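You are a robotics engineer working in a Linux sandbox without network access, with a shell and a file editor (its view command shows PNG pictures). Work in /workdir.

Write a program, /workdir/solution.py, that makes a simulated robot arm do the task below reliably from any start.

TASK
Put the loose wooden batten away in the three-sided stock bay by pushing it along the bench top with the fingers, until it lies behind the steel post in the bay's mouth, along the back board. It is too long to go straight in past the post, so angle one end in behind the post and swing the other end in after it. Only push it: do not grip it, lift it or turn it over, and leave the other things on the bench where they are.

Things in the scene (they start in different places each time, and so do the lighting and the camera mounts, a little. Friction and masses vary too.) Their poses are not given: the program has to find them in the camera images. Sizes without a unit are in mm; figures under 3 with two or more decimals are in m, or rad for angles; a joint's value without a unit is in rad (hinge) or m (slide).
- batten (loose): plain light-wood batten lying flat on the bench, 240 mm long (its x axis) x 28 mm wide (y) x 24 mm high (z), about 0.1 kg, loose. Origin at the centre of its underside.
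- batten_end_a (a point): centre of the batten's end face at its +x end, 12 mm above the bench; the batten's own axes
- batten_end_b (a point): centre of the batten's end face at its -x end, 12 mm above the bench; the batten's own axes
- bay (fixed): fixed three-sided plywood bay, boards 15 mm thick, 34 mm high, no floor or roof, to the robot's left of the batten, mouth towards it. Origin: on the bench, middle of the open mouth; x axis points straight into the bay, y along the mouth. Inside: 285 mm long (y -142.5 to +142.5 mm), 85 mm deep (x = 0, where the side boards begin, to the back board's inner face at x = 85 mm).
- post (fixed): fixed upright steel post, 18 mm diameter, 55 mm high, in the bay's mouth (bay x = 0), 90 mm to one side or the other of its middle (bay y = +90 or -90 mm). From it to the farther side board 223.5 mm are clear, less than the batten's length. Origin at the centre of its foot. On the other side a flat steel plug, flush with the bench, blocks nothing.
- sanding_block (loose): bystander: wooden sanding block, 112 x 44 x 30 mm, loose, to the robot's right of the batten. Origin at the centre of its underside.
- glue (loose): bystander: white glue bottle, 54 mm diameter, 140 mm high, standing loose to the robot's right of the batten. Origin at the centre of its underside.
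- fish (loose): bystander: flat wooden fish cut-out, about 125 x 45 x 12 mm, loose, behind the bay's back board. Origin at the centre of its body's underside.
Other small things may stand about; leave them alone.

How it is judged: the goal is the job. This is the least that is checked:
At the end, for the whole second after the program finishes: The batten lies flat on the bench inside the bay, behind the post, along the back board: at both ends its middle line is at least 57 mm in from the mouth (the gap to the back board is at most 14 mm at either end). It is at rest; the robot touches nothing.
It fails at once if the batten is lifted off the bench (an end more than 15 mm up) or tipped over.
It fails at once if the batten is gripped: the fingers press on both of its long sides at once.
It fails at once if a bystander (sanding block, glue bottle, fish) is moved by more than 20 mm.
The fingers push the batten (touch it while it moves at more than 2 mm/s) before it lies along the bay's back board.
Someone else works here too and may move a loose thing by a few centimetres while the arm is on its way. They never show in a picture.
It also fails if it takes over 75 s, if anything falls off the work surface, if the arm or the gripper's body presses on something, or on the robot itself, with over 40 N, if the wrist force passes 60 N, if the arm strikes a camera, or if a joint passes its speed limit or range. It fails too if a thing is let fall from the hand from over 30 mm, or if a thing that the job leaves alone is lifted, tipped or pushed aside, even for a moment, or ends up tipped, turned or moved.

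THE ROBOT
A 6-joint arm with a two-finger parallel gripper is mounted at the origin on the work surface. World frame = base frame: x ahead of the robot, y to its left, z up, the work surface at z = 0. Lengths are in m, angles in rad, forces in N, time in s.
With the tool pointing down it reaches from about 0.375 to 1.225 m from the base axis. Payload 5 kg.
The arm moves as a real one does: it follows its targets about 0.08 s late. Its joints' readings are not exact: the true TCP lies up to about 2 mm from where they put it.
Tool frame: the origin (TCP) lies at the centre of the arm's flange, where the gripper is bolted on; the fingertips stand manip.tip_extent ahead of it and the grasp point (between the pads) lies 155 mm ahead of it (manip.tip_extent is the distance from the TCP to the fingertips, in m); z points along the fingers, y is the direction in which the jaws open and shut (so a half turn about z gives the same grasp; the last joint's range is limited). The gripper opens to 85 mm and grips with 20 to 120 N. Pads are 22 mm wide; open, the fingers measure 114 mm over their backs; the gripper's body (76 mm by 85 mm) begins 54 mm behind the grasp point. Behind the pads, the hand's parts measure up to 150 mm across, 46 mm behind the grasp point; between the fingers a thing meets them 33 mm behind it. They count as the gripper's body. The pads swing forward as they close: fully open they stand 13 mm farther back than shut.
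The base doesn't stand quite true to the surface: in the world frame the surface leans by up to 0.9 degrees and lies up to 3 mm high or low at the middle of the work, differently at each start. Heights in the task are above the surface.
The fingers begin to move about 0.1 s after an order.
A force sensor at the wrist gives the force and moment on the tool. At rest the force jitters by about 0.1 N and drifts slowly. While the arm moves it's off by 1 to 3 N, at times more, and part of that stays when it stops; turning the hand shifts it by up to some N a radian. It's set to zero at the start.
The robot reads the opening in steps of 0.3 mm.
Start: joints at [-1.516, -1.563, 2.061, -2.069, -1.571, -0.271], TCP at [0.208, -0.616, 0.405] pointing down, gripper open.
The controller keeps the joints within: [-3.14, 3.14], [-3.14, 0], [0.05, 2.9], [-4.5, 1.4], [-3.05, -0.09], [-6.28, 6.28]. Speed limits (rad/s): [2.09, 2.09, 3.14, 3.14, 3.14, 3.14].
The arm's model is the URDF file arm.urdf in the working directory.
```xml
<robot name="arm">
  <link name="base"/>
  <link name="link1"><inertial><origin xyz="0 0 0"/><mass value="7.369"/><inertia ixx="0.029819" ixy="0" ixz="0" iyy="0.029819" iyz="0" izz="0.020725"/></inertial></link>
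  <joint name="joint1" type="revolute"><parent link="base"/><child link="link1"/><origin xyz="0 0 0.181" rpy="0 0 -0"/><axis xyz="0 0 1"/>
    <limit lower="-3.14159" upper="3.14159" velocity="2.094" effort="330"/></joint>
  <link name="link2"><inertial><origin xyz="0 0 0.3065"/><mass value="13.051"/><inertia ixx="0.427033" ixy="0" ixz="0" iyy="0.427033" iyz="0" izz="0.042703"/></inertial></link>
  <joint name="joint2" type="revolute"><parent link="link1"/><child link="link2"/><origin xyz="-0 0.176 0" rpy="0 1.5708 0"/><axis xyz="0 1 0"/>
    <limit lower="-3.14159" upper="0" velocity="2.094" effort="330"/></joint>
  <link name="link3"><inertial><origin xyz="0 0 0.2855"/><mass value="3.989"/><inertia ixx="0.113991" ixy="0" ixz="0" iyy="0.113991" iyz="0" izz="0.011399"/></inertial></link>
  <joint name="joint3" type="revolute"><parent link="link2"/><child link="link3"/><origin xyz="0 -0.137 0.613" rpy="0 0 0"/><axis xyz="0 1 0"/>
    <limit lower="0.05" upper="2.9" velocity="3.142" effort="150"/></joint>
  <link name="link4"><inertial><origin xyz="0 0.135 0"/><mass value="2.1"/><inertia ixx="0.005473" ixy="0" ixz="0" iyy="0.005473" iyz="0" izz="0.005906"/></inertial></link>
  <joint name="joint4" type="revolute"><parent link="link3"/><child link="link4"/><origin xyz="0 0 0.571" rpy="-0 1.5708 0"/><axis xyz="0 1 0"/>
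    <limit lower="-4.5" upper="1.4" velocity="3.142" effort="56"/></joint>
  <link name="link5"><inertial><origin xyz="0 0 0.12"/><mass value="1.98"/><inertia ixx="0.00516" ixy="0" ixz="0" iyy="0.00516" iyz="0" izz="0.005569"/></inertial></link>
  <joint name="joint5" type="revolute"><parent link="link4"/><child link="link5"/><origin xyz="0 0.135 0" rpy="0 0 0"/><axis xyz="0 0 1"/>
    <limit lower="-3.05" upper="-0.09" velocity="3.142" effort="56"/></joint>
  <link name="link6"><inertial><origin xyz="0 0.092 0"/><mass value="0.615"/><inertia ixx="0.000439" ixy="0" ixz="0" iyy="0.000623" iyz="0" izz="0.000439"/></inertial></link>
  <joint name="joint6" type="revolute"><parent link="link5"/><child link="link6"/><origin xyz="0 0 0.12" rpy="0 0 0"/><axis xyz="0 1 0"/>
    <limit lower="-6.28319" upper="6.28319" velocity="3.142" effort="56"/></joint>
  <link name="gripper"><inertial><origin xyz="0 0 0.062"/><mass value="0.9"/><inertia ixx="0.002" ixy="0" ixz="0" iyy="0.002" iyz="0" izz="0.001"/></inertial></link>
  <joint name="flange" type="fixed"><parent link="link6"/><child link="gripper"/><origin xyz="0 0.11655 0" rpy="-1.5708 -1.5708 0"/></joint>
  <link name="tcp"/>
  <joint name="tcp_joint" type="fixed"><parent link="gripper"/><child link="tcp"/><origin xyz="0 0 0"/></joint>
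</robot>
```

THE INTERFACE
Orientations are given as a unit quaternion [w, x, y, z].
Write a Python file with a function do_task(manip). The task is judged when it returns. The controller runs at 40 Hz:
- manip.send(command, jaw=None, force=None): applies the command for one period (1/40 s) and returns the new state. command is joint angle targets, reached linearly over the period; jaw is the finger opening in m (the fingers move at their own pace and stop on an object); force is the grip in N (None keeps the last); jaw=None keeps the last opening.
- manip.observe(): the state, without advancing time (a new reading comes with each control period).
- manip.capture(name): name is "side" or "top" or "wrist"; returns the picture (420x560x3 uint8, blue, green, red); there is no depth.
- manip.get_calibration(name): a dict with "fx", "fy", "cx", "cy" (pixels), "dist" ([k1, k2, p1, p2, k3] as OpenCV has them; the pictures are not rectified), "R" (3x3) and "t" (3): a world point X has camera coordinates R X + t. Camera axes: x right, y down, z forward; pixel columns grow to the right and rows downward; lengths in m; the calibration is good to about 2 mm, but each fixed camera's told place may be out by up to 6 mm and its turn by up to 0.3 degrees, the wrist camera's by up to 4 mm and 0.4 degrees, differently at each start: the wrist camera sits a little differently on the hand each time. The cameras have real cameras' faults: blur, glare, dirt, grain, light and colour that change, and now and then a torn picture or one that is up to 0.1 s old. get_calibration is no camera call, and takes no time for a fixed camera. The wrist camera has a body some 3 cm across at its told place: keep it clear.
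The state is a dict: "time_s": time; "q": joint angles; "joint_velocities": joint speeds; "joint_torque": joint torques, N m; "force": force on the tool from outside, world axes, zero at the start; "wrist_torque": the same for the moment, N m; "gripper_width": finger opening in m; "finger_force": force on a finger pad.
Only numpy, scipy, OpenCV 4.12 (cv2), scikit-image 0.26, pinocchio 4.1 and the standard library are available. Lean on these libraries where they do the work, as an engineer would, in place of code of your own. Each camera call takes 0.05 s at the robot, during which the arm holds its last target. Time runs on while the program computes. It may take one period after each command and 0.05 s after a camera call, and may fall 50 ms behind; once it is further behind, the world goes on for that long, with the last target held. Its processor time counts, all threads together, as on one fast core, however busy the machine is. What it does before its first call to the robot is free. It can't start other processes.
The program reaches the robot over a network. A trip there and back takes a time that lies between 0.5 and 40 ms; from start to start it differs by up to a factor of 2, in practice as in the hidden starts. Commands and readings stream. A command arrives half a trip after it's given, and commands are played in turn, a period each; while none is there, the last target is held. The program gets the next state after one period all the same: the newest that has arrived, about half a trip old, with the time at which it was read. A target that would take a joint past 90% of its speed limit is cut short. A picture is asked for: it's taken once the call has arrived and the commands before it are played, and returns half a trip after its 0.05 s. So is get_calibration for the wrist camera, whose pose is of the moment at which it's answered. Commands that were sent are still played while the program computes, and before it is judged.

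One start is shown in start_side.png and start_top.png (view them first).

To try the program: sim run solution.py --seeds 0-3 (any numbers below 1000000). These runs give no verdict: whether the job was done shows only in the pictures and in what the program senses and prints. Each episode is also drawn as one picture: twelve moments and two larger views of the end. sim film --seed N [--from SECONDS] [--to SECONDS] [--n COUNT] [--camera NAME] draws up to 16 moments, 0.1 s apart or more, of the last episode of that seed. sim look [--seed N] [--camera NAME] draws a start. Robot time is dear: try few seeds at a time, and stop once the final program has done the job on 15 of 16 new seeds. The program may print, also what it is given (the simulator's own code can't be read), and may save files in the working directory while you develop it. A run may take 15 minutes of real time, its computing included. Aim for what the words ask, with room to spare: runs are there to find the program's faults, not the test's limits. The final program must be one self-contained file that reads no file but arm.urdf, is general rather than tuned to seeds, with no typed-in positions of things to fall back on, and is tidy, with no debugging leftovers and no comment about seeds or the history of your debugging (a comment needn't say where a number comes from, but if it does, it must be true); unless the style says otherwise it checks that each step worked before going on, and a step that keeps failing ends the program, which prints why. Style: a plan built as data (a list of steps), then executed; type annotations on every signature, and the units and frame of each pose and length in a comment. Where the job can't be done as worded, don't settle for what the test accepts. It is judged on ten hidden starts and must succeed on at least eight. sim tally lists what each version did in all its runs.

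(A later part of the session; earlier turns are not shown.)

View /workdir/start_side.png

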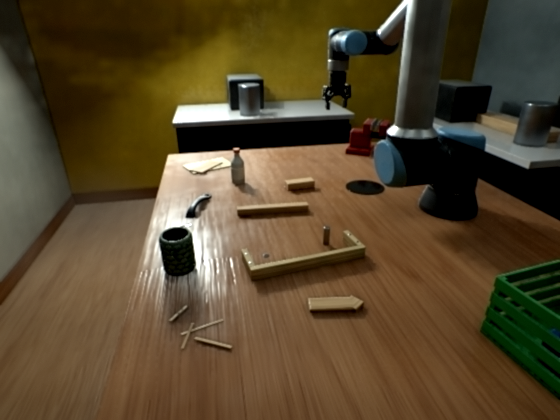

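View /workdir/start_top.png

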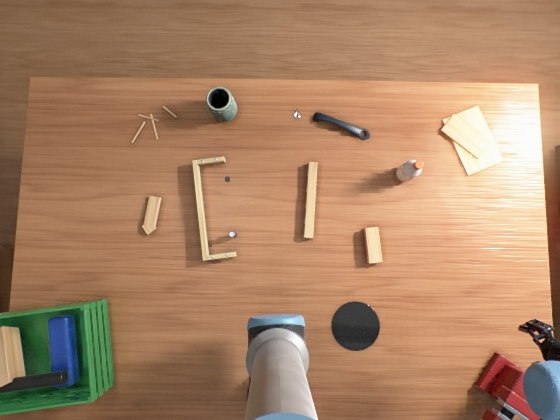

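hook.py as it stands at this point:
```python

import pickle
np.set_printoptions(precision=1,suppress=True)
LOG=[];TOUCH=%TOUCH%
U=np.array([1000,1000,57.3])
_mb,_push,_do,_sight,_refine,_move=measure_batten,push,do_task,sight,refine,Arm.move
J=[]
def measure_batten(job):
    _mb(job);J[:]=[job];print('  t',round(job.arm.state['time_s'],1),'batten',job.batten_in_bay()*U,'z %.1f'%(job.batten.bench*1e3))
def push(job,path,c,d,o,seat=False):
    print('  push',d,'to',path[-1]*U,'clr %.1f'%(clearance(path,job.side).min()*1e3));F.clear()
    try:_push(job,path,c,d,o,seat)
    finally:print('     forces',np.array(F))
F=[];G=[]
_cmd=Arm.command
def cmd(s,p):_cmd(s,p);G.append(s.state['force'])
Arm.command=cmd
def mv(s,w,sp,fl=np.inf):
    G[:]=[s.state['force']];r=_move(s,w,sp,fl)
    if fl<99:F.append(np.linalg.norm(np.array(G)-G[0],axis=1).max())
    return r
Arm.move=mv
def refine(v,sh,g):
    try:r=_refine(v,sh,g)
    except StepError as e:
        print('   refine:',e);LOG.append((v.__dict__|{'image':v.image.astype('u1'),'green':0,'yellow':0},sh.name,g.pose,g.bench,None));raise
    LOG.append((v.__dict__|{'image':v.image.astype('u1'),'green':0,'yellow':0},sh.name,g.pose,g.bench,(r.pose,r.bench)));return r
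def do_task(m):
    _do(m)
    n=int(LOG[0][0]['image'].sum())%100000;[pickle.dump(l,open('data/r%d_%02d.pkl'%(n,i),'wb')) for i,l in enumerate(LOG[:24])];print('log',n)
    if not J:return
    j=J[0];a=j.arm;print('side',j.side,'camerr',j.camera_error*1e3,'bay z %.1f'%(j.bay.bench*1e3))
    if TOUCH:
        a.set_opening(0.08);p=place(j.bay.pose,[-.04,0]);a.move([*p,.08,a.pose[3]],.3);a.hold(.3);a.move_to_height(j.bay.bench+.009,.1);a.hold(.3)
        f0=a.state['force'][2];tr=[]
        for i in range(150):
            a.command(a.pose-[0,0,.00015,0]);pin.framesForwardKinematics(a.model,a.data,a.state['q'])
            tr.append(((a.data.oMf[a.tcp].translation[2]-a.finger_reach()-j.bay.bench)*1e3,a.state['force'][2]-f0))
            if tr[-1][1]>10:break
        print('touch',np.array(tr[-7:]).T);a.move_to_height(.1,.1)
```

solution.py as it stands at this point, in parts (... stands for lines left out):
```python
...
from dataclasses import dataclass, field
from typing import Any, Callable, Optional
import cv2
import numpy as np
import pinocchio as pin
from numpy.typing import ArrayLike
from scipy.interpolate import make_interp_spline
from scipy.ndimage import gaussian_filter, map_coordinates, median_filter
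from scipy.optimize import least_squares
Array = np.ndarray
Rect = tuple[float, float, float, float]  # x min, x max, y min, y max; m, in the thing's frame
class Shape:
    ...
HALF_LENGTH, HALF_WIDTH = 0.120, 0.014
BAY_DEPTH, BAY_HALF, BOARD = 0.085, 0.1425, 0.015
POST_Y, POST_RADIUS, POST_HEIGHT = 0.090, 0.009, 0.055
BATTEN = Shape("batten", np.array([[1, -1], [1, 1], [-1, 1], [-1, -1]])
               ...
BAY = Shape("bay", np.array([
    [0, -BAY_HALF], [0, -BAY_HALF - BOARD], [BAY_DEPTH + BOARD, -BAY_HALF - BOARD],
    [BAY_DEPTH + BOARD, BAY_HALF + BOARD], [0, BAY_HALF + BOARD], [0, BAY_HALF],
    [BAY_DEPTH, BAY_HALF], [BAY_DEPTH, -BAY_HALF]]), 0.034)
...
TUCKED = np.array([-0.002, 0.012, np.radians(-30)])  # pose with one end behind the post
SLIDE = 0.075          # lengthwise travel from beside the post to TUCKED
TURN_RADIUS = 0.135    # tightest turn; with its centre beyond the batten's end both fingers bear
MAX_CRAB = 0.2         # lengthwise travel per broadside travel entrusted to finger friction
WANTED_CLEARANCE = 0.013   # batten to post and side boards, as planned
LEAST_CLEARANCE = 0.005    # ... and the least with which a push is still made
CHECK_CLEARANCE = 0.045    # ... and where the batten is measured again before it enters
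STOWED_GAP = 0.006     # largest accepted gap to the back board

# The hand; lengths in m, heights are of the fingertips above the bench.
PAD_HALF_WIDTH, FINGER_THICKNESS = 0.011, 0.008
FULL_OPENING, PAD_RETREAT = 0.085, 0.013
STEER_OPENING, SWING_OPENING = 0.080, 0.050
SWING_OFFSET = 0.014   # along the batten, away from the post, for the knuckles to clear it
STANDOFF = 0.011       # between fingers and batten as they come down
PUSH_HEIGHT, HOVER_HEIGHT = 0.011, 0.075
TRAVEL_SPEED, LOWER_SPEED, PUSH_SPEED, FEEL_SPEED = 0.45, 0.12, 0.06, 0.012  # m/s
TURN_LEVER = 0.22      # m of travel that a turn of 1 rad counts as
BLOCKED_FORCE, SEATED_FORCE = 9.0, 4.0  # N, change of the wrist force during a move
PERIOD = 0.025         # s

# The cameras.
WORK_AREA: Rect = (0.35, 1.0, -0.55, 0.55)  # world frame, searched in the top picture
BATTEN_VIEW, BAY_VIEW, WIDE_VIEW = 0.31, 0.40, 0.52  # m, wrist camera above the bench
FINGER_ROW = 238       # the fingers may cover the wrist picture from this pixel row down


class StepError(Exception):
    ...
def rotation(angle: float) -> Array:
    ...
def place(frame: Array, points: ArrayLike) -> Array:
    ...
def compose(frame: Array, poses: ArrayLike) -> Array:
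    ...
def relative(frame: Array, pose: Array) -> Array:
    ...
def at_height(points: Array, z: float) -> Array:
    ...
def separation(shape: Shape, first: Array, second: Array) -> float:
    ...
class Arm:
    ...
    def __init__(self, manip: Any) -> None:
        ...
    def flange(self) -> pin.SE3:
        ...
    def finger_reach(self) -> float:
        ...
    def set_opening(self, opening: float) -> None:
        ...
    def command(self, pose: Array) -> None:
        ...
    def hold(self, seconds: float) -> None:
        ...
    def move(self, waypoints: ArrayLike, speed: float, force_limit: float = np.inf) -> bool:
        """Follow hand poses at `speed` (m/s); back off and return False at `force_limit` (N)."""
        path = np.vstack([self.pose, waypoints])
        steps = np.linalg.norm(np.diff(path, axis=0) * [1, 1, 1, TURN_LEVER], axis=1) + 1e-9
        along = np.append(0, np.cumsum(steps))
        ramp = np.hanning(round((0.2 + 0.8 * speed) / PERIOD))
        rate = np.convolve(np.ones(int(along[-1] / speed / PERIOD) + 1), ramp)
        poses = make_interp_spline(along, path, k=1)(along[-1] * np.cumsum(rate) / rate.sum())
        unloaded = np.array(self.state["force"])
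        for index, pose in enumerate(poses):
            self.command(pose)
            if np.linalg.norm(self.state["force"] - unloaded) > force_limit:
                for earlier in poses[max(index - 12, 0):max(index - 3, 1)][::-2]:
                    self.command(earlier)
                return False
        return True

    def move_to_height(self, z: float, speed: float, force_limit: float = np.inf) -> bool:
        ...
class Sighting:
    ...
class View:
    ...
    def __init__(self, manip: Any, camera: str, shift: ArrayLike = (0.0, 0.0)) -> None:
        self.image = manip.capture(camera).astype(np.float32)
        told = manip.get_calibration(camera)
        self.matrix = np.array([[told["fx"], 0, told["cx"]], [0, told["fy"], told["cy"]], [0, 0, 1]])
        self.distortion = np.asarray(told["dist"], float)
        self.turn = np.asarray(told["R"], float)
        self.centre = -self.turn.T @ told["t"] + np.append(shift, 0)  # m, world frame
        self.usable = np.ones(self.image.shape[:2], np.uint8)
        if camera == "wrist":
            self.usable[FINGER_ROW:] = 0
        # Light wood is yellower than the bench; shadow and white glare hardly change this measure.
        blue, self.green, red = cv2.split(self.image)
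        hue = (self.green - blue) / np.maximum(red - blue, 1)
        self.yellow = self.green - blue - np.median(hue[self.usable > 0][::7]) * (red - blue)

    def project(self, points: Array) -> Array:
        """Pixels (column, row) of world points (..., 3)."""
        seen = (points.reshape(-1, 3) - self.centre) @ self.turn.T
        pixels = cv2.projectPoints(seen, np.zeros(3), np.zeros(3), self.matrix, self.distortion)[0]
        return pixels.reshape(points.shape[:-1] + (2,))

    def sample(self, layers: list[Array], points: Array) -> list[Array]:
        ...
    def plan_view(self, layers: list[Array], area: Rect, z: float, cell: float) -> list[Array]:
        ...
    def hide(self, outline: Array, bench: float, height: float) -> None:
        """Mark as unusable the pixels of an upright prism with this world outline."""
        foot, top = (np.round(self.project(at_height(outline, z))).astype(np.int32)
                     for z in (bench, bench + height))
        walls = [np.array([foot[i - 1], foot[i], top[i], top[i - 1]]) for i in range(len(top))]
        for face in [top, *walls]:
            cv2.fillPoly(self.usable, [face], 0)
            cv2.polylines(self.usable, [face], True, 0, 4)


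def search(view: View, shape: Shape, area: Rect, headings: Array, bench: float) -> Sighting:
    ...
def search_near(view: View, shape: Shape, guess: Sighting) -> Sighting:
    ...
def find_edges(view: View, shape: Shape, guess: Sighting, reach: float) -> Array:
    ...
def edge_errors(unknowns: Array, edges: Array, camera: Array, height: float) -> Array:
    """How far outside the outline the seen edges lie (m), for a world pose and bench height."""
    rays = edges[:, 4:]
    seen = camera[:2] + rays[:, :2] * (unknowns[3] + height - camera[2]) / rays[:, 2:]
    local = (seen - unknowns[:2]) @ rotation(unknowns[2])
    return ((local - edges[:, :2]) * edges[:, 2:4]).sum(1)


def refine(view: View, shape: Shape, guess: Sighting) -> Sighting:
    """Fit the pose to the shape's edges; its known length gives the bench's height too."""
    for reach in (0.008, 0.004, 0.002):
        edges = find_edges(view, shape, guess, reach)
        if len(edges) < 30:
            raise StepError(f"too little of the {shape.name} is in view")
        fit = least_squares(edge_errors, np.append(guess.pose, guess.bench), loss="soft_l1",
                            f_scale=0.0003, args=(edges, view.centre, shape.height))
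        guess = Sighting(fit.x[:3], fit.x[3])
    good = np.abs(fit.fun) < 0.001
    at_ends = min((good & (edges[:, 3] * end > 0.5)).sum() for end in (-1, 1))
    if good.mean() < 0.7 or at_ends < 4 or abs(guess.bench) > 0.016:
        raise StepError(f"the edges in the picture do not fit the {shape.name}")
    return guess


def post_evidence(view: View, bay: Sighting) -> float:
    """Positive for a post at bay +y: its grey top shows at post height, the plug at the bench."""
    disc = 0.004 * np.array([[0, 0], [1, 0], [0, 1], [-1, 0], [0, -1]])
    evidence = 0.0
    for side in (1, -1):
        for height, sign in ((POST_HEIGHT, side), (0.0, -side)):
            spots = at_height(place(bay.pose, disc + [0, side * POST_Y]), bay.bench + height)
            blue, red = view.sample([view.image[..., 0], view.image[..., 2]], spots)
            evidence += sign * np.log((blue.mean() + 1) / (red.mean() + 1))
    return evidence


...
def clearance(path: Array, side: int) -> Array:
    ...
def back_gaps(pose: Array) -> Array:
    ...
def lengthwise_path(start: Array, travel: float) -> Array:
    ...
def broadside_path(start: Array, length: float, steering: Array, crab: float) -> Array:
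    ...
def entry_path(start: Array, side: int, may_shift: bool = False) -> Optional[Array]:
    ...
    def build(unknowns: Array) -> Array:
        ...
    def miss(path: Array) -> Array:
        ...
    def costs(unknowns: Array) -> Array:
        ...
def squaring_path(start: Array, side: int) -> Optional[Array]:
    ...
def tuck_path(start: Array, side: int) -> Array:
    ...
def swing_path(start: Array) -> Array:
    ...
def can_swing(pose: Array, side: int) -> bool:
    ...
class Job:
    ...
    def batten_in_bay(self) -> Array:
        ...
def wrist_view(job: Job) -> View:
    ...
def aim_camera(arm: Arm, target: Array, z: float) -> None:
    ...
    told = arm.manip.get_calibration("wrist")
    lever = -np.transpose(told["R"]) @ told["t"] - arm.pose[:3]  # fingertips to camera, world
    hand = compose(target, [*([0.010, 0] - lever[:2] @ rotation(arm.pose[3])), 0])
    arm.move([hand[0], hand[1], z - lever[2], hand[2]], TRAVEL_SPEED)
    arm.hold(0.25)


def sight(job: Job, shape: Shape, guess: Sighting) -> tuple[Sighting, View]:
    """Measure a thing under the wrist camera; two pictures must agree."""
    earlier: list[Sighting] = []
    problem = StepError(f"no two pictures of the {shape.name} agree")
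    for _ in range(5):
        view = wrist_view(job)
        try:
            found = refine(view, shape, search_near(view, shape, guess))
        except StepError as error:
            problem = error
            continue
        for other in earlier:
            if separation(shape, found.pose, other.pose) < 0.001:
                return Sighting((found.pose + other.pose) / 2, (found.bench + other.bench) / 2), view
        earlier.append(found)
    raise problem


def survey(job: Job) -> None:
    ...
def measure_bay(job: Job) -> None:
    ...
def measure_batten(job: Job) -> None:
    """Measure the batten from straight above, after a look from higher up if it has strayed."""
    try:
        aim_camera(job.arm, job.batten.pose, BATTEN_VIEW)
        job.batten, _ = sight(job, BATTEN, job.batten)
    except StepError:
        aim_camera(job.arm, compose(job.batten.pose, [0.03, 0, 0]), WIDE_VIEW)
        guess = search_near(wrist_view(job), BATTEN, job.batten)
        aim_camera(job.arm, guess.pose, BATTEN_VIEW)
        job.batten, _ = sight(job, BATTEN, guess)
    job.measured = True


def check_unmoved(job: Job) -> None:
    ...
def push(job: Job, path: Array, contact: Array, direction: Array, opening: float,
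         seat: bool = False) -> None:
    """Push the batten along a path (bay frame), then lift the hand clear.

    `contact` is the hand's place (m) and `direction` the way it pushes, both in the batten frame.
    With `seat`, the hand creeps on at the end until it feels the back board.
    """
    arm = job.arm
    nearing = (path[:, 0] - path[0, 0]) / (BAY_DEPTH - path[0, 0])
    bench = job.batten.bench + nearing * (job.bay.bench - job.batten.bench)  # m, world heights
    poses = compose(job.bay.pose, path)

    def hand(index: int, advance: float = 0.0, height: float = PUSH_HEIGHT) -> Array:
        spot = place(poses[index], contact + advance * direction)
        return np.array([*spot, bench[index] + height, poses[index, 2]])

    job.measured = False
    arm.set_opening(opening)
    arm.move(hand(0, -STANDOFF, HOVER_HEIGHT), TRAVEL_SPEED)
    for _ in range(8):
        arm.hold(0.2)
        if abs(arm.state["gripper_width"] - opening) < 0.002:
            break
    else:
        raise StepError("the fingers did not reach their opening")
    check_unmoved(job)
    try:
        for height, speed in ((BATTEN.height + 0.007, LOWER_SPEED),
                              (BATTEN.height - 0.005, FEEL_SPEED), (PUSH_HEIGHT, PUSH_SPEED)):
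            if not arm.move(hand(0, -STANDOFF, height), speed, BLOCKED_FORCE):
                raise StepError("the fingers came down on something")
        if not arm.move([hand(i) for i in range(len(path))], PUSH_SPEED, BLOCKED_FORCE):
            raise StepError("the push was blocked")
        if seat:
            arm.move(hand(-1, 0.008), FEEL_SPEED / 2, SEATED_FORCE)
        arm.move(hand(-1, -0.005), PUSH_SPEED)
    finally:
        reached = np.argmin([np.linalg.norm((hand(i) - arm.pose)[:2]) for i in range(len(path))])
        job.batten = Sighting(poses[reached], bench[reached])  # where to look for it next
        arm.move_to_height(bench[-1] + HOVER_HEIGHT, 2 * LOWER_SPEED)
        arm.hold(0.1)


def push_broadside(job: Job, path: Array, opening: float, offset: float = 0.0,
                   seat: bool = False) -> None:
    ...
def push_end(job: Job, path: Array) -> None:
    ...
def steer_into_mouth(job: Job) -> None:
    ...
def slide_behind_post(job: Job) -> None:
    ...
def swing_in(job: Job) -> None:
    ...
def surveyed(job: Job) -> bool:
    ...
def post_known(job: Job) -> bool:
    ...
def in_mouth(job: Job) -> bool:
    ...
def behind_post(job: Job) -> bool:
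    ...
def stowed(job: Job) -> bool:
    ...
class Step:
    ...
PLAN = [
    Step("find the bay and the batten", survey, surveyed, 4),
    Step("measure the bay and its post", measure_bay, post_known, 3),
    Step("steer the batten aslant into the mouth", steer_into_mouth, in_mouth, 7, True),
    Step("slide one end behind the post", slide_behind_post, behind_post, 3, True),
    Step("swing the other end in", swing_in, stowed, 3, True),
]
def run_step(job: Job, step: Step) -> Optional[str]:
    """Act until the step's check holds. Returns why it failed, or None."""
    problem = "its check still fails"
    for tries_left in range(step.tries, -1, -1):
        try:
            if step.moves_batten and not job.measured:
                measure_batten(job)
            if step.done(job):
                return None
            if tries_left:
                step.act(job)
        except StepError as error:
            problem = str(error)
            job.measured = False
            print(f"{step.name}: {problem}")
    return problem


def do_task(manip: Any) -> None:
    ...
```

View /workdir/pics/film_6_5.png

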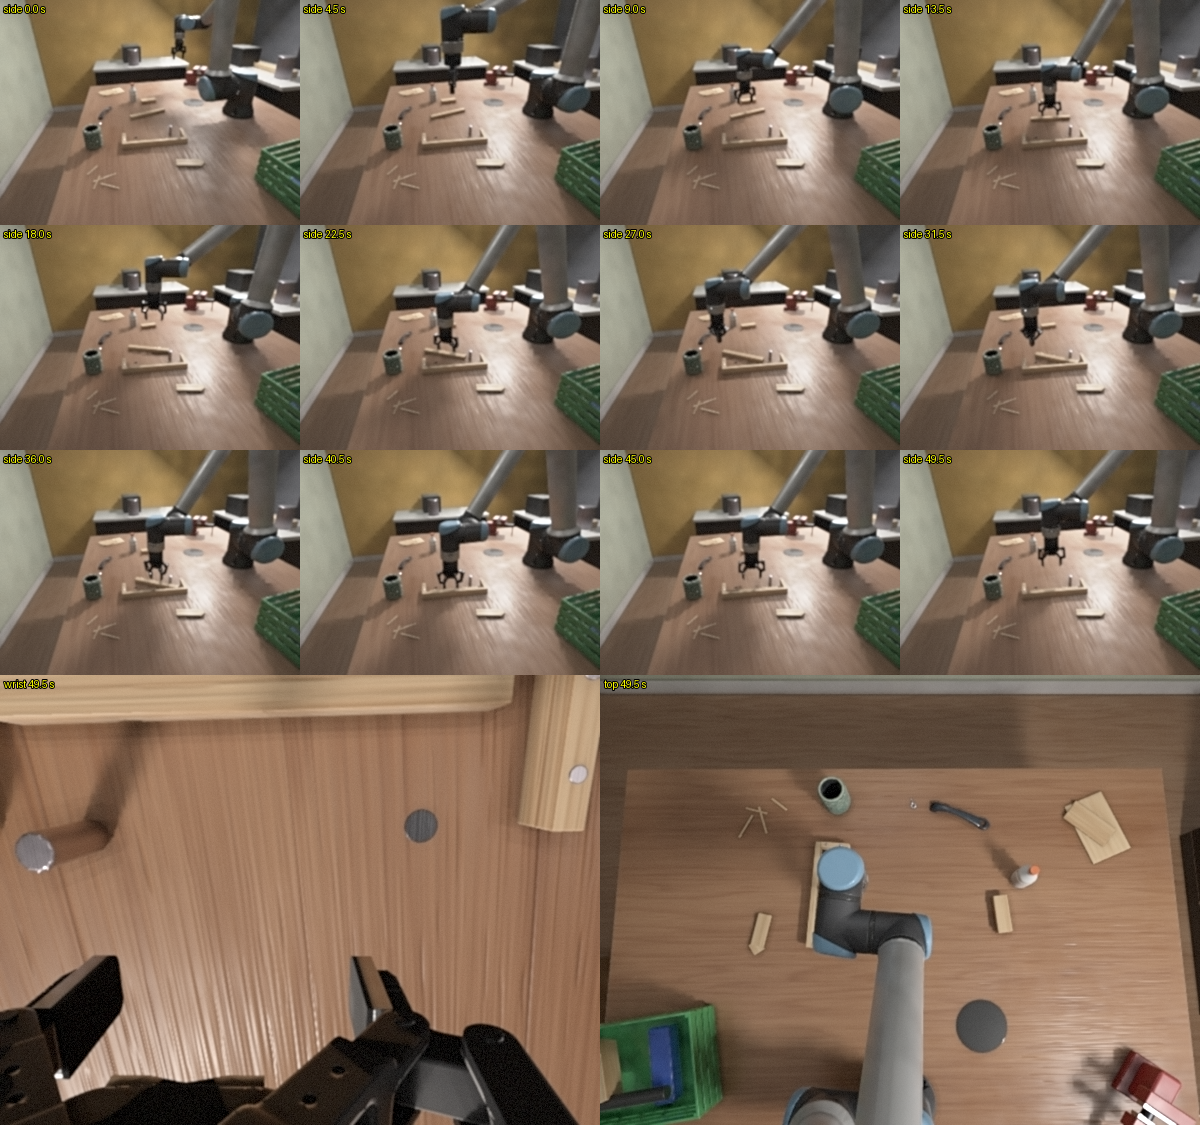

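```bash
cd /workdir; python3 - <<'E'
s=open('solution.py').read()
def rep(a,b):
    global s
    assert a in s,a
    s=s.replace(a,b)
rep("0.011, 0.008\n","0.011, 0.0125\n")
rep("PUSH_HEIGHT, HOVER_HEIGHT = 0.011, 0.075","PUSH_HEIGHT, HOVER_HEIGHT = 0.014, 0.080")
rep("0.45, 0.12, 0.06, 0.012","0.45, 0.12, 0.06, 0.007")
rep("BLOCKED_FORCE, SEATED_FORCE = 9.0, 4.0","BLOCKED_FORCE, TOUCH_FORCE = 7.0, 3.5")
rep('''                for earlier in poses[max(index - 12, 0):max(index - 3, 1)][::-2]:
                    self.command(earlier)
''','''                back = poses[max(index - 10, 0)] - pose
                back *= max(1, 0.004 / (np.linalg.norm(back[:3]) + 1e-9))
                for share in (0.6, 0.9, 1.0):
                    self.command(pose + share * back)
''')
rep('''        for height, speed in ((BATTEN.height + 0.007, LOWER_SPEED),
                              (BATTEN.height - 0.005, FEEL_SPEED), (PUSH_HEIGHT, PUSH_SPEED)):
            if not arm.move(hand(0, -STANDOFF, height), speed, BLOCKED_FORCE):
                raise StepError("the fingers came down on something")
''','''        for height, speed, force_limit in DESCENT:
            if not arm.move(hand(0, -STANDOFF, height), speed, force_limit):
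                raise StepError("the fingers came down on something")
            arm.hold(0.1)
''')
rep("FEEL_SPEED / 2, SEATED_FORCE","FEEL_SPEED, TOUCH_FORCE")
rep('''PERIOD = 0.025         # s
''','''DESCENT = [  # down to height, speed, force limit: slow where the batten's top would be met
    (BATTEN.height + 0.009, LOWER_SPEED, BLOCKED_FORCE),
    (BATTEN.height - 0.002, FEEL_SPEED, TOUCH_FORCE),
    (PUSH_HEIGHT, PUSH_SPEED, BLOCKED_FORCE)]
PERIOD = 0.025         # s
''')
open('solution.py','w').write(s)
h=open('hook.py').read()
a=h.index("        f0=a.state")
h=h[:a]+'''        f0=a.state['force'][2];tr=[]
        def c2(s,p):
            cmd(s,p);pin.framesForwardKinematics(a.model,a.data,a.state['q'])
            tr.append(((a.data.oMf[a.tcp].translation[2]-a.finger_reach()-j.bay.bench)*1e3,a.state['force'][2]-f0))
        Arm.command=c2
        a.move_to_height(j.bay.bench-.008,FEEL_SPEED,TOUCH_FORCE);a.hold(.2);tr=np.array(tr);Arm.command=cmd
        print('touch at %.1f peak %.1f'%(tr[np.argmax(tr[:,1]>2.5),0],tr[:,1].max()));a.move_to_height(.17,.3)
'''
open('hook.py','w').write(h)
E
cat > show.py <<'E'
import sys,glob,pickle
from solution import *
def load(f):
    d,n,p,b,r=pickle.load(open(f,'rb'))
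    class M:
        def capture(s,c):return d['image']
        def get_calibration(s,c):
            K=d['matrix'];return dict(fx=K[0,0],fy=K[1,1],cx=K[0,2],cy=K[1,2],dist=d['distortion'],R=d['turn'],t=-d['turn']@d['centre'])
    v=View(M(),'wrist');v.usable=d['usable'];return v,(BAY if n=='bay' else BATTEN),Sighting(p,b),r
if __name__=='__main__':
  T=[]
  for f in sorted(sum([glob.glob(f'data/r{a}*.pkl') for a in sys.argv[2:]],[])):
    v,sh,g,r=load(f)
    if r is not None and sys.argv[1]=='bad':continue
    im=v.image.astype('u1');im[cv2.Canny(v.usable*255,1,1)>0]=(0,255,0)
    cv2.polylines(im,[np.round(v.project(at_height(place(g.pose,sh.outline),g.bench+sh.height))).astype('i4')],True,(255,0,0),1);cv2.putText(im,f,(5,255),0,.5,(255,255,255));T.append(im[:265])
  T=T[:18];T+=[T[0]*0]*(-len(T)%3);cv2.imwrite('m.png',np.vstack([np.hstack(T[i:i+3]) for i in range(0,len(T),3)]))
E
. dev.sh; dev 11-14 1 | uniq -c | cut -c6-; python3 show.py bad ''
```

View /workdir/m.png

```text
 1 seed 11: ran (73.0 s, 0.37 s of it while the program computed)
 1   peaks (forces smoothed over 0.04 s; joint_speed as a share of its limit): {'wrist_N': 16.26, 'joint_speed': 0.67}
 1   printed:
 1      0.0 s  done: find the bay and the batten
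 1      5.8 s  done: measure the bay and its post
 1       t 7.6 batten [-216.4  -55.7   -5.5] z -5.4
 1       push [0. 1.] to [-212.1  -11.    -5.5] clr 189.9
 1          forces [1.4 0.6 1.3 1.2]
 1       t 15.9 batten [-211.4  -10.2   -5.7] z -6.0
 1       push [1. 0.] to [-114.    10.5   21.9] clr 47.6
 1          forces [1.9 0.9 1.5 1.7]
 1       t 25.5 batten [-115.1   10.5   21.7] z -6.5
 1       push [1. 0.] to [-39.5  52.9  30. ] clr 12.9
 1          forces [2.5 0.6 1.1 1.8]
 1       t 34.2 batten [-40.3  52.4  29.9] z -7.1
 1     34.2 s  done: steer the batten aslant into the mouth
 1       push [ 0. -1.] to [ -3.2 -12.   29.9] clr 13.1
 1          forces [1.8 0.7 1.1 1.7]
 1       t 42.7 batten [ -2.7 -13.   29.8] z -6.5
 1     42.7 s  done: slide one end behind the post
 1       push [1. 0.] to [67.   5.1  0. ] clr 12.9
 1          forces [ 2.4  0.7  1.3  2.  11.2]
10        refine: too little of the batten is in view
 1     swing the other end in: too little of the batten is in view
10        refine: too little of the batten is in view
 1     swing the other end in: too little of the batten is in view
10        refine: too little of the batten is in view
 1     swing the other end in: too little of the batten is in view
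 1     Stopped: could not swing the other end in: too little of the batten is in view.
 1     log 99063
 1     side -1 camerr [3.2 3.6] bay z -5.8
 1     touch at 3.1 peak 17.8
 1 seed 12: ran (65.63 s, 0.23 s of it while the program computed)
 1   peaks (forces smoothed over 0.04 s; joint_speed as a share of its limit): {'wrist_N': 15.23, 'joint_speed': 0.68}
 1   printed:
 1      0.0 s  done: find the bay and the batten
 1      5.9 s  done: measure the bay and its post
 1       t 7.8 batten [-285.5  -49.7    2.9] z 3.0
 1       push [1. 0.] to [-122.9    3.6   26.1] clr 49.0
 1          forces [1.7 0.6 1.1 1.9]
 1       t 18.1 batten [-123.5    3.5   26.1] z 1.5
 1       push [1. 0.] to [-39.5  52.9  30. ] clr 13.0
 1          forces [2.  0.6 0.7 1.8]
 1       t 26.7 batten [-39.9  52.6  29.9] z 0.4
 1     26.7 s  done: steer the batten aslant into the mouth
 1       push [ 0. -1.] to [ -2.7 -12.   29.9] clr 13.5
 1          forces [1.9 0.6 1.8 1.9]
 1       t 35.2 batten [ -1.8 -12.5  30.2] z 1.1
 1     35.2 s  done: slide one end behind the post
 1       push [1. 0.] to [67.   5.6  0. ] clr 14.5
 1          forces [2.2 0.8 1.5 1.6 8.9]
10        refine: too little of the batten is in view
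 1     swing the other end in: too little of the batten is in view
10        refine: too little of the batten is in view
 1     swing the other end in: too little of the batten is in view
10        refine: too little of the batten is in view
 1     swing the other end in: too little of the batten is in view
 1     Stopped: could not swing the other end in: too little of the batten is in view.
 1     log 84915
 1     side -1 camerr [-1.3 -0.4] bay z 1.5
 1     touch at -0.4 peak 18.5
 1 seed 13: ran (67.08 s, 0.12 s of it while the program computed)
 1   peaks (forces smoothed over 0.04 s; joint_speed as a share of its limit): {'wrist_N': 17.6, 'joint_speed': 0.67}; upsets: ['batten was moved 32 mm at 6.8 s']
 1   printed:
 1      0.0 s  done: find the bay and the batten
 1      5.8 s  done: measure the bay and its post
 1       t 7.7 batten [-314.3  -12.2   17.5] z -0.5
 1       push [1. 0.] to [-111.9  -18.9  -18.8] clr 51.0
 1          forces [1.9 0.7 1.4 2.4]
 1       t 18.9 batten [-113.   -19.5  -18.8] z 0.5
 1       push [1. 0.] to [-39.5 -53.  -30. ] clr 15.6
 1          forces [1.9 0.8 1.1 1.8]
 1       t 27.5 batten [-40.1 -52.8 -30. ] z 0.5
 1     27.5 s  done: steer the batten aslant into the mouth
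 1       push [0. 1.] to [ -2.6  12.  -30. ] clr 13.8
 1          forces [2.1 0.7 1.3 2.1]
 1       t 36.2 batten [ -2.3  11.6 -30.1] z 1.3
 1     36.2 s  done: slide one end behind the post
 1       push [1. 0.] to [67.  -6.6  0. ] clr 14.3
 1          forces [2.  0.8 1.2 1.7 8.7]
10        refine: too little of the batten is in view
 1     swing the other end in: too little of the batten is in view
10        refine: too little of the batten is in view
 1     swing the other end in: too little of the batten is in view
10        refine: too little of the batten is in view
 1     swing the other end in: too little of the batten is in view
 1     Stopped: could not swing the other end in: too little of the batten is in view.
 1     log 20686
 1     side 1 camerr [-1.1  3.9] bay z 2.2
 1     touch at -1.1 peak 21.3
 1 seed 14: ran (65.04 s, 0.13 s of it while the program computed)
 1   peaks (forces smoothed over 0.04 s; joint_speed as a share of its limit): {'wrist_N': 13.66, 'joint_speed': 0.67}
 1   printed:
 1      0.0 s  done: find the bay and the batten
 1      5.8 s  done: measure the bay and its post
 1       t 7.5 batten [-212.6   51.   -11.2] z -0.8
 1       push [1. 0.] to [-133.1   11.8  -34.6] clr 45.8
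 1          forces [2.1 0.7 1.1 1.6]
 1       t 16.7 batten [-134.1   11.6  -34.7] z -0.9
 1       push [1. 0.] to [-39.5 -53.  -30. ] clr 12.9
 1          forces [1.8 0.9 0.8 2.1]
 1       t 25.8 batten [-40.1 -52.6 -30.2] z -1.0
 1     25.8 s  done: steer the batten aslant into the mouth
 1       push [0. 1.] to [ -2.5  12.  -30.2] clr 14.0
 1          forces [2.4 0.7 1.  1.8]
 1       t 34.5 batten [ -2.3  11.2 -30.4] z -1.9
 1     34.5 s  done: slide one end behind the post
 1       push [1. 0.] to [67.  -7.1  0. ] clr 14.8
 1          forces [2.3 0.7 1.5 1.7 8.9]
10        refine: too little of the batten is in view
 1     swing the other end in: too little of the batten is in view
10        refine: too little of the batten is in view
 1     swing the other end in: too little of the batten is in view
10        refine: too little of the batten is in view
 1     swing the other end in: too little of the batten is in view
 1     Stopped: could not swing the other end in: too little of the batten is in view.
 1     log 20271
 1     side 1 camerr [1.2 0.8] bay z -1.0
 1     touch at 1.2 peak 15.5
 1 seed 11 drawn, picture: /workdir/pics/film_10_11.png
 1 seed 12 drawn, picture: /workdir/pics/film_10_12.png
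 1 seed 13 drawn, picture: /workdir/pics/film_10_13.png
 1 seed 14 drawn, picture: /workdir/pics/film_10_14.png
 1 4 run
```

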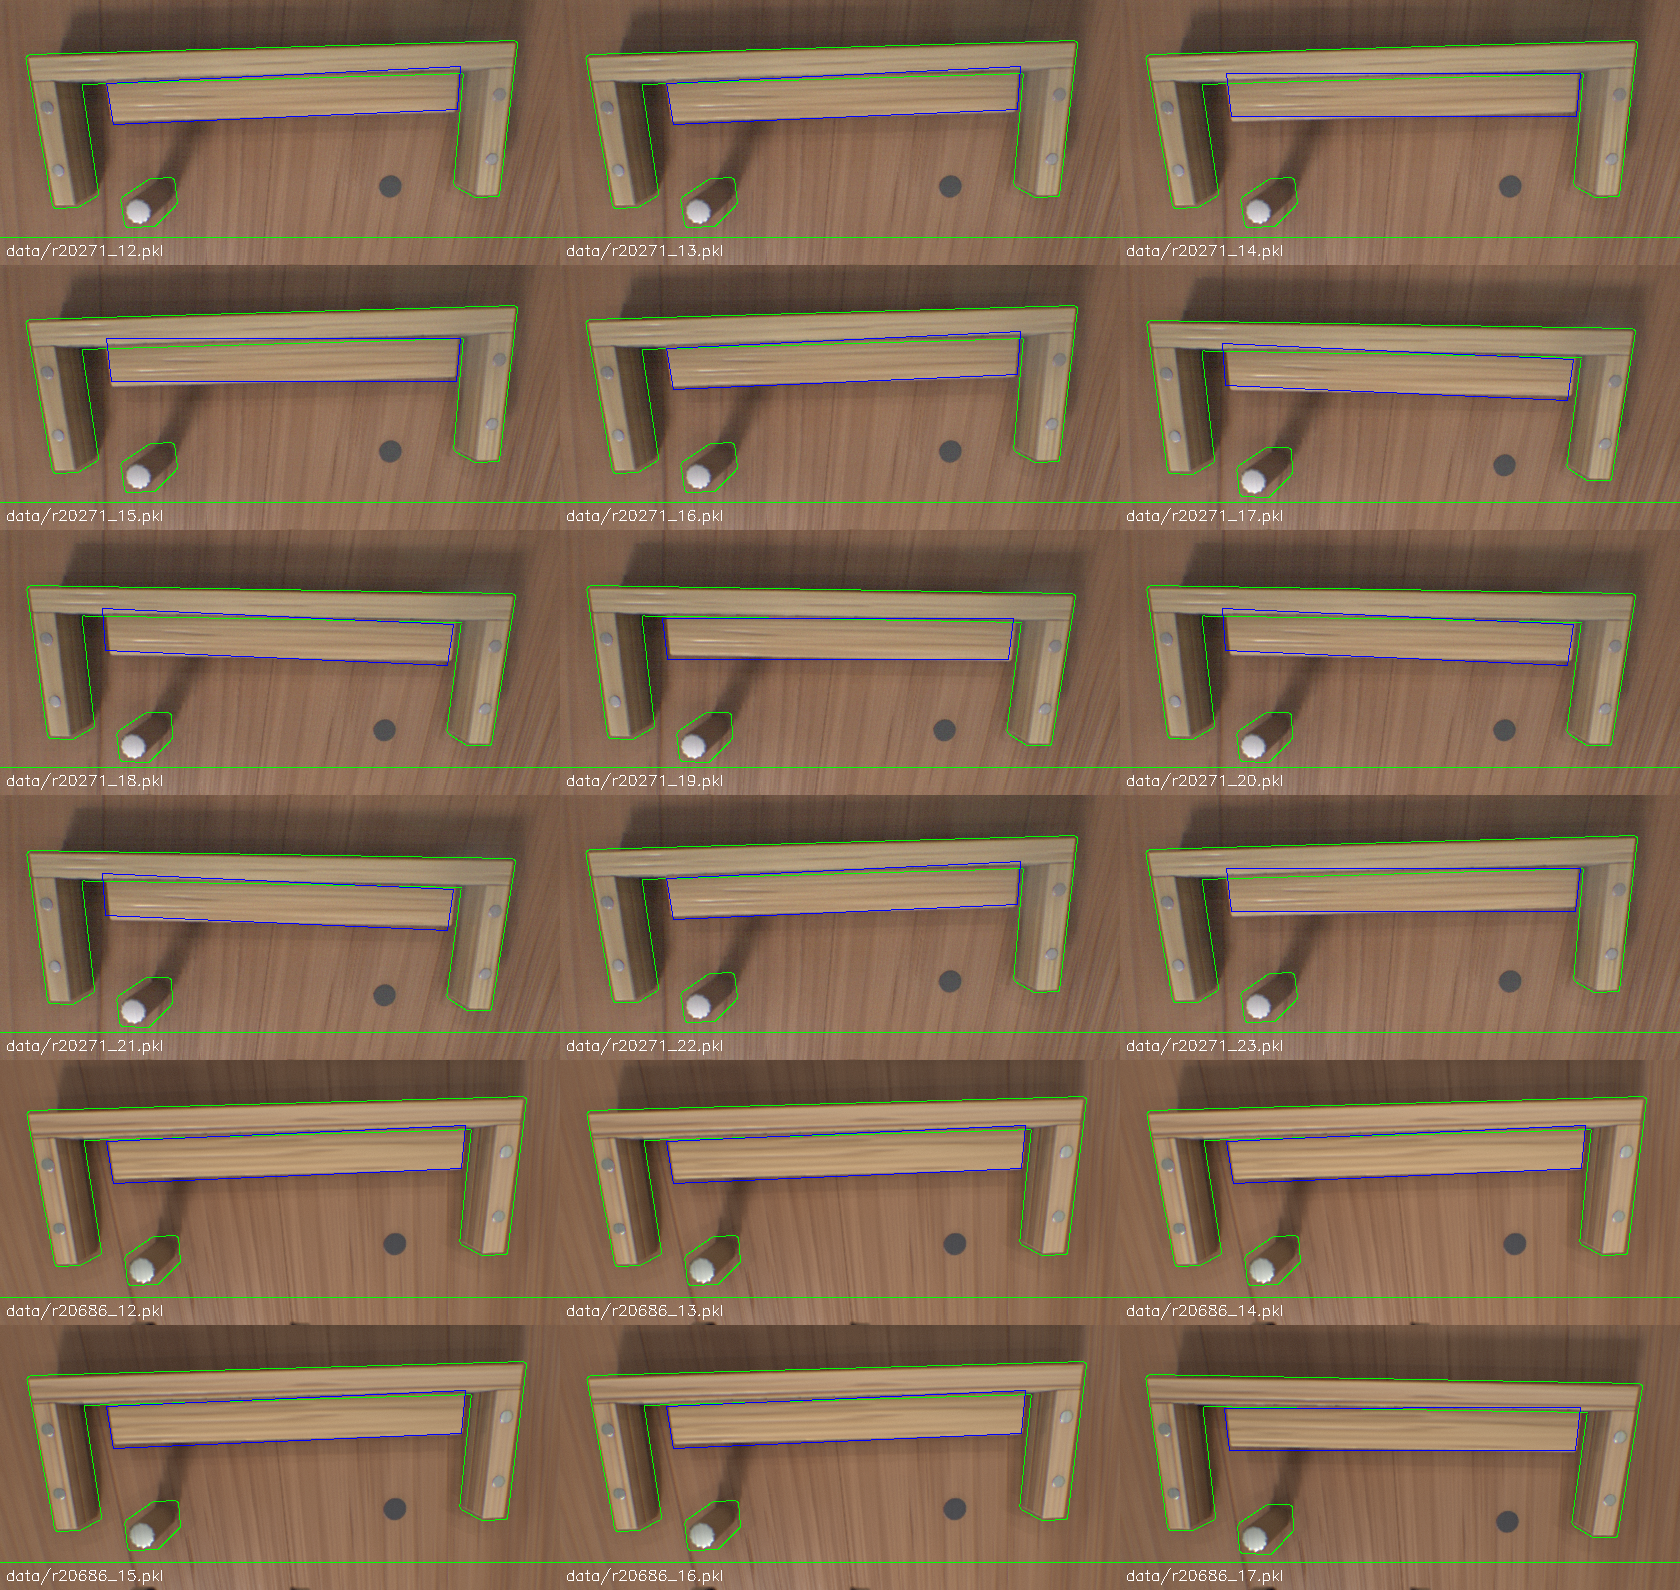

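```bash
cd /workdir; rm data/r*.pkl; python3 - <<'E'
s=open('solution.py').read()
def rep(a,b):
    global s
    assert a in s,a
    s=s.replace(a,b)
rep('''        """Mark as unusable the pixels of an upright prism with this world outline."""''','''        """Mask an upright prism (world outline, m) where it stands higher than the batten."""''')
rep("for z in (bench, bench + height))","for z in (bench + BATTEN.height, bench + height))")
a=s.index("def refine(");b=s.index("def post_evidence")
s=s[:a]+'''def refine(view: View, shape: Shape, guess: Sighting, bench_known: bool) -> Sighting:
    """Fit the pose to the shape's edges. Its length gives the bench's height, unless known."""
    unknowns = initial = np.append(guess.pose, guess.bench)
    stiffness = np.array([0.02, 0.02, 0.002, 10 if bench_known else 0.02])
    for reach in (0.008, 0.004, 0.002):
        edges = find_edges(view, shape, Sighting(unknowns[:3], unknowns[3]), reach)
        if len(edges) < 30:
            raise StepError(f"too little of the {shape.name} is in view")

        def costs(trial: Array) -> Array:
            return np.append(edge_errors(trial, edges, view.centre, shape.height),
                             stiffness * (trial - initial))

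        unknowns = least_squares(costs, unknowns, loss="soft_l1", f_scale=0.0003).x
    good = np.abs(edge_errors(unknowns, edges, view.centre, shape.height)) < 0.001
    ends_seen = sum((good & (edges[:, 3] * end > 0.5)).sum() >= 4 for end in (-1, 1))
    if good.mean() < 0.7 or ends_seen < (1 if bench_known else 2) or abs(unknowns[3]) > 0.016:
        raise StepError(f"the edges in the picture do not fit the {shape.name}")
    return Sighting(unknowns[:3], unknowns[3])


'''+s[b:]
rep("def sight(job: Job, shape: Shape, guess: Sighting) -> tuple[Sighting, View]:","def sight(job: Job, shape: Shape, guess: Sighting,\n          bench_known: bool = False) -> tuple[Sighting, View]:")
rep("search_near(view, shape, guess))","search_near(view, shape, guess), bench_known)")
rep('''    try:
        aim_camera(job.arm, job.batten.pose, BATTEN_VIEW)
        job.batten, _ = sight(job, BATTEN, job.batten)
''','''    inside_bay = job.batten_in_bay()[0] > BAY_DEPTH / 2
    try:
        aim_camera(job.arm, job.batten.pose, BATTEN_VIEW)
        job.batten, _ = sight(job, BATTEN, job.batten, bench_known=inside_bay)
''')
rep("sight(job, BATTEN, guess)","sight(job, BATTEN, guess, bench_known=inside_bay)")
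rep("0.014, 0.080","0.013, 0.080")
rep('''PERIOD = 0.025         # s
''','''PERIOD = 0.025         # s
LAST_START = 66.0      # s; an attempt begun later would not end in the time allowed
''')
rep('''            if tries_left:
''','''            if job.arm.state["time_s"] > LAST_START:
                return "the time is used up"
            if tries_left:
''')
rep('''            print(f"{step.name}: {problem}")
''','''            print(f"{step.name}: {problem}")
            if job.arm.state["time_s"] > LAST_START:
                break
''')
open('solution.py','w').write(s)
h=open('hook.py').read().replace("refine(v,sh,g)","refine(v,sh,g,k)")
open('hook.py','w').write(h)
E
. dev.sh; dev 15-19 0 | uniq -c | cut -c6-
```

```text
 1 seed 15: ran (48.3 s, 0.28 s of it while the program computed)
 1   peaks (forces smoothed over 0.04 s; joint_speed as a share of its limit): {'wrist_N': 8.23, 'joint_speed': 0.67}
 1   printed:
 1      0.0 s  done: find the bay and the batten
 1      5.8 s  done: measure the bay and its post
 1       t 7.7 batten [-241.6  -50.4  -10.4] z -3.1
 1       push [1. 0.] to [-129.6  -16.3   32.3] clr 48.3
 1          forces [2.  0.8 1.2 2.2]
 1       t 18.3 batten [-129.3  -16.2   31.5] z -2.0
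 1       push [1. 0.] to [-39.5  53.   30. ] clr 12.5
 1          forces [2.3 0.6 1.4 1.8]
 1       t 27.8 batten [-39.6  52.5  29.9] z -0.9
 1     27.8 s  done: steer the batten aslant into the mouth
 1       push [ 0. -1.] to [ -2.5 -12.   29.9] clr 13.8
 1          forces [1.9 0.7 1.3 1.5]
 1       t 36.4 batten [ -2.1 -13.4  29.8] z -0.3
 1     36.4 s  done: slide one end behind the post
 1       push [1. 0.] to [67.   4.5  0. ] clr 13.3
 1          forces [ 2.3  0.5  1.3  1.9 10.7]
 1       t 46.7 batten [71.7  4.3 -0. ] z 0.9
 1     46.7 s  done: swing the other end in
 1     The batten is put away, its ends -0.7 and -0.7 mm from the back board.
 1     log 47208
 1     side -1 camerr [ 0.6 -3.6] bay z 1.3
 1 seed 16: ran (46.05 s, 0.08 s of it while the program computed)
 1   peaks (forces smoothed over 0.04 s; joint_speed as a share of its limit): {'wrist_N': 7.99, 'joint_speed': 0.67}; upsets: ['batten was moved 20 mm at 6.6 s']
 1   printed:
 1      0.0 s  done: find the bay and the batten
 1      5.7 s  done: measure the bay and its post
 1       t 7.5 batten [-261.3  -44.3   21.4] z 3.8
 1       push [1. 0.] to [-121.9   11.8   25.1] clr 49.4
 1          forces [2.8 0.7 0.9 1.8]
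 1       t 17.1 batten [-122.4   11.5   25. ] z 2.8
 1       push [1. 0.] to [-39.5  53.   30. ] clr 15.4
 1          forces [2.8 0.7 1.2 1.9]
 1       t 25.7 batten [-40.   52.7  29.9] z 2.5
 1     25.7 s  done: steer the batten aslant into the mouth
 1       push [ 0. -1.] to [ -2.8 -12.   29.9] clr 13.5
 1          forces [1.7 0.9 1.5 1.8]
 1       t 34.2 batten [ -2.1 -12.4  30.2] z 2.1
 1     34.2 s  done: slide one end behind the post
 1       push [1. 0.] to [67.   5.7  0. ] clr 14.2
 1          forces [ 2.8  0.7  1.4  2.3 10.3]
 1       t 44.5 batten [71.6  5.1  0. ] z 2.7
 1     44.5 s  done: swing the other end in
 1     The batten is put away, its ends -0.6 and -0.6 mm from the back board.
 1     log 84581
 1     side -1 camerr [2.3 0.7] bay z 2.9
 1 seed 17: ran (46.14 s, 0.12 s of it while the program computed)
 1   peaks (forces smoothed over 0.04 s; joint_speed as a share of its limit): {'wrist_N': 6.86, 'joint_speed': 0.68}
 1   printed:
 1      0.0 s  done: find the bay and the batten
 1      5.8 s  done: measure the bay and its post
 1       t 7.6 batten [-251.7   -8.4   15.8] z 0.3
 1       push [1. 0.] to [-109.4   25.    20.3] clr 46.1
 1          forces [1.8 0.7 0.9 1.6]
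 1       t 17.1 batten [-110.1   24.5   20.1] z 1.9
 1       push [1. 0.] to [-39.5  53.   30. ] clr 16.4
 1          forces [2.2 0.6 1.2 1.7]
 1       t 25.6 batten [-40.4  52.6  29.8] z 2.7
 1     25.6 s  done: steer the batten aslant into the mouth
 1       push [ 0. -1.] to [ -3.4 -12.   29.8] clr 12.7
 1          forces [1.6 1.  0.9 1.9]
 1       t 34.2 batten [ -3.5 -12.9  29.5] z 3.4
 1     34.2 s  done: slide one end behind the post
 1       push [1. 0.] to [67.   5.1  0. ] clr 11.9
 1          forces [2.2 0.5 0.9 1.8 9.3]
 1       t 44.6 batten [71.3  4.8 -0. ] z 4.6
 1     44.6 s  done: swing the other end in
 1     The batten is put away, its ends -0.3 and -0.4 mm from the back board.
 1     log 61435
 1     side -1 camerr [-2.6  1.2] bay z 5.0
 1 seed 18: ran (54.73 s, 0.14 s of it while the program computed)
 1   peaks (forces smoothed over 0.04 s; joint_speed as a share of its limit): {'wrist_N': 7.09, 'joint_speed': 0.67}; upsets: ['batten was moved 35 mm at 6.8 s']
 1   printed:
 1      0.0 s  done: find the bay and the batten
 1      5.7 s  done: measure the bay and its post
 1       t 7.5 batten [-187.7  -77.6   26. ] z 3.8
 1       push [0. 1.] to [-200.8  -50.6   26. ] clr 124.5
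 1          forces [1.9 0.6 1.  1.6]
 1       t 15.5 batten [-200.3  -49.7   25.8] z 2.6
 1       push [1. 0.] to [-92.8 -33.5 -10.3] clr 49.1
 1          forces [2.3 1.  1.2 2.4]
 1       t 25.5 batten [-93.7 -34.2 -10.6] z 3.0
 1       push [1. 0.] to [-39.5 -53.  -30. ] clr 16.6
 1          forces [2.  0.9 1.5 2.2]
 1       t 34.1 batten [-39.6 -53.2 -29.7] z 3.7
 1     34.1 s  done: steer the batten aslant into the mouth
 1       push [0. 1.] to [ -2.4  12.  -29.7] clr 13.6
 1          forces [1.9 1.  1.3 1.8]
 1       t 42.8 batten [ -2.2  11.1 -29.9] z 3.1
 1     42.8 s  done: slide one end behind the post
 1       push [1. 0.] to [67.  -6.8  0. ] clr 14.3
 1          forces [ 2.   0.7  1.1  1.9 10.9]
 1       t 53.2 batten [71.4 -6.7 -0.1] z 4.1
 1     53.2 s  done: swing the other end in
 1     The batten is put away, its ends -0.1 and -0.7 mm from the back board.
 1     log 34011
 1     side 1 camerr [2.1 1.6] bay z 4.4
 1 seed 19: ran (45.98 s, 0.07 s of it while the program computed)
 1   peaks (forces smoothed over 0.04 s; joint_speed as a share of its limit): {'wrist_N': 7.2, 'joint_speed': 0.67}
 1   printed:
 1      0.0 s  done: find the bay and the batten
 1      5.7 s  done: measure the bay and its post
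 1       t 7.5 batten [-260.1  -47.    17. ] z -2.6
 1       push [1. 0.] to [-120.7    9.2   25.8] clr 46.9
 1          forces [2.  0.8 1.1 2.1]
 1       t 17.1 batten [-121.6    8.5   25.5] z -1.7
 1       push [1. 0.] to [-39.5  53.   30. ] clr 14.5
 1          forces [2.4 0.7 1.2 4. ]
 1       t 25.7 batten [-40.5  52.3  29.7] z -1.3
 1     25.7 s  done: steer the batten aslant into the mouth
 1       push [ 0. -1.] to [ -3.9 -12.   29.7] clr 12.3
 1          forces [1.8 0.8 1.3 2.9]
 1       t 34.2 batten [ -3.3 -14.   29.5] z -0.4
 1     34.2 s  done: slide one end behind the post
 1       push [1. 0.] to [67.  4.  0.] clr 11.5
 1          forces [2.3 0.7 0.9 2.1 9.7]
 1       t 44.4 batten [71.   3.5 -0.1] z 0.7
 1     44.4 s  done: swing the other end in
 1     The batten is put away, its ends 0.2 and -0.2 mm from the back board.
 1     log 39125
 1     side -1 camerr [-0.2 -1. ] bay z 1.1
 1 seed 15 drawn, picture: /workdir/pics/film_15_15.png
 1 seed 16 drawn, picture: /workdir/pics/film_15_16.png
 1 seed 17 drawn, picture: /workdir/pics/film_15_17.png
 1 seed 18 drawn, picture: /workdir/pics/film_15_18.png
 1 seed 19 drawn, picture: /workdir/pics/film_15_19.png
 1 5 run
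```

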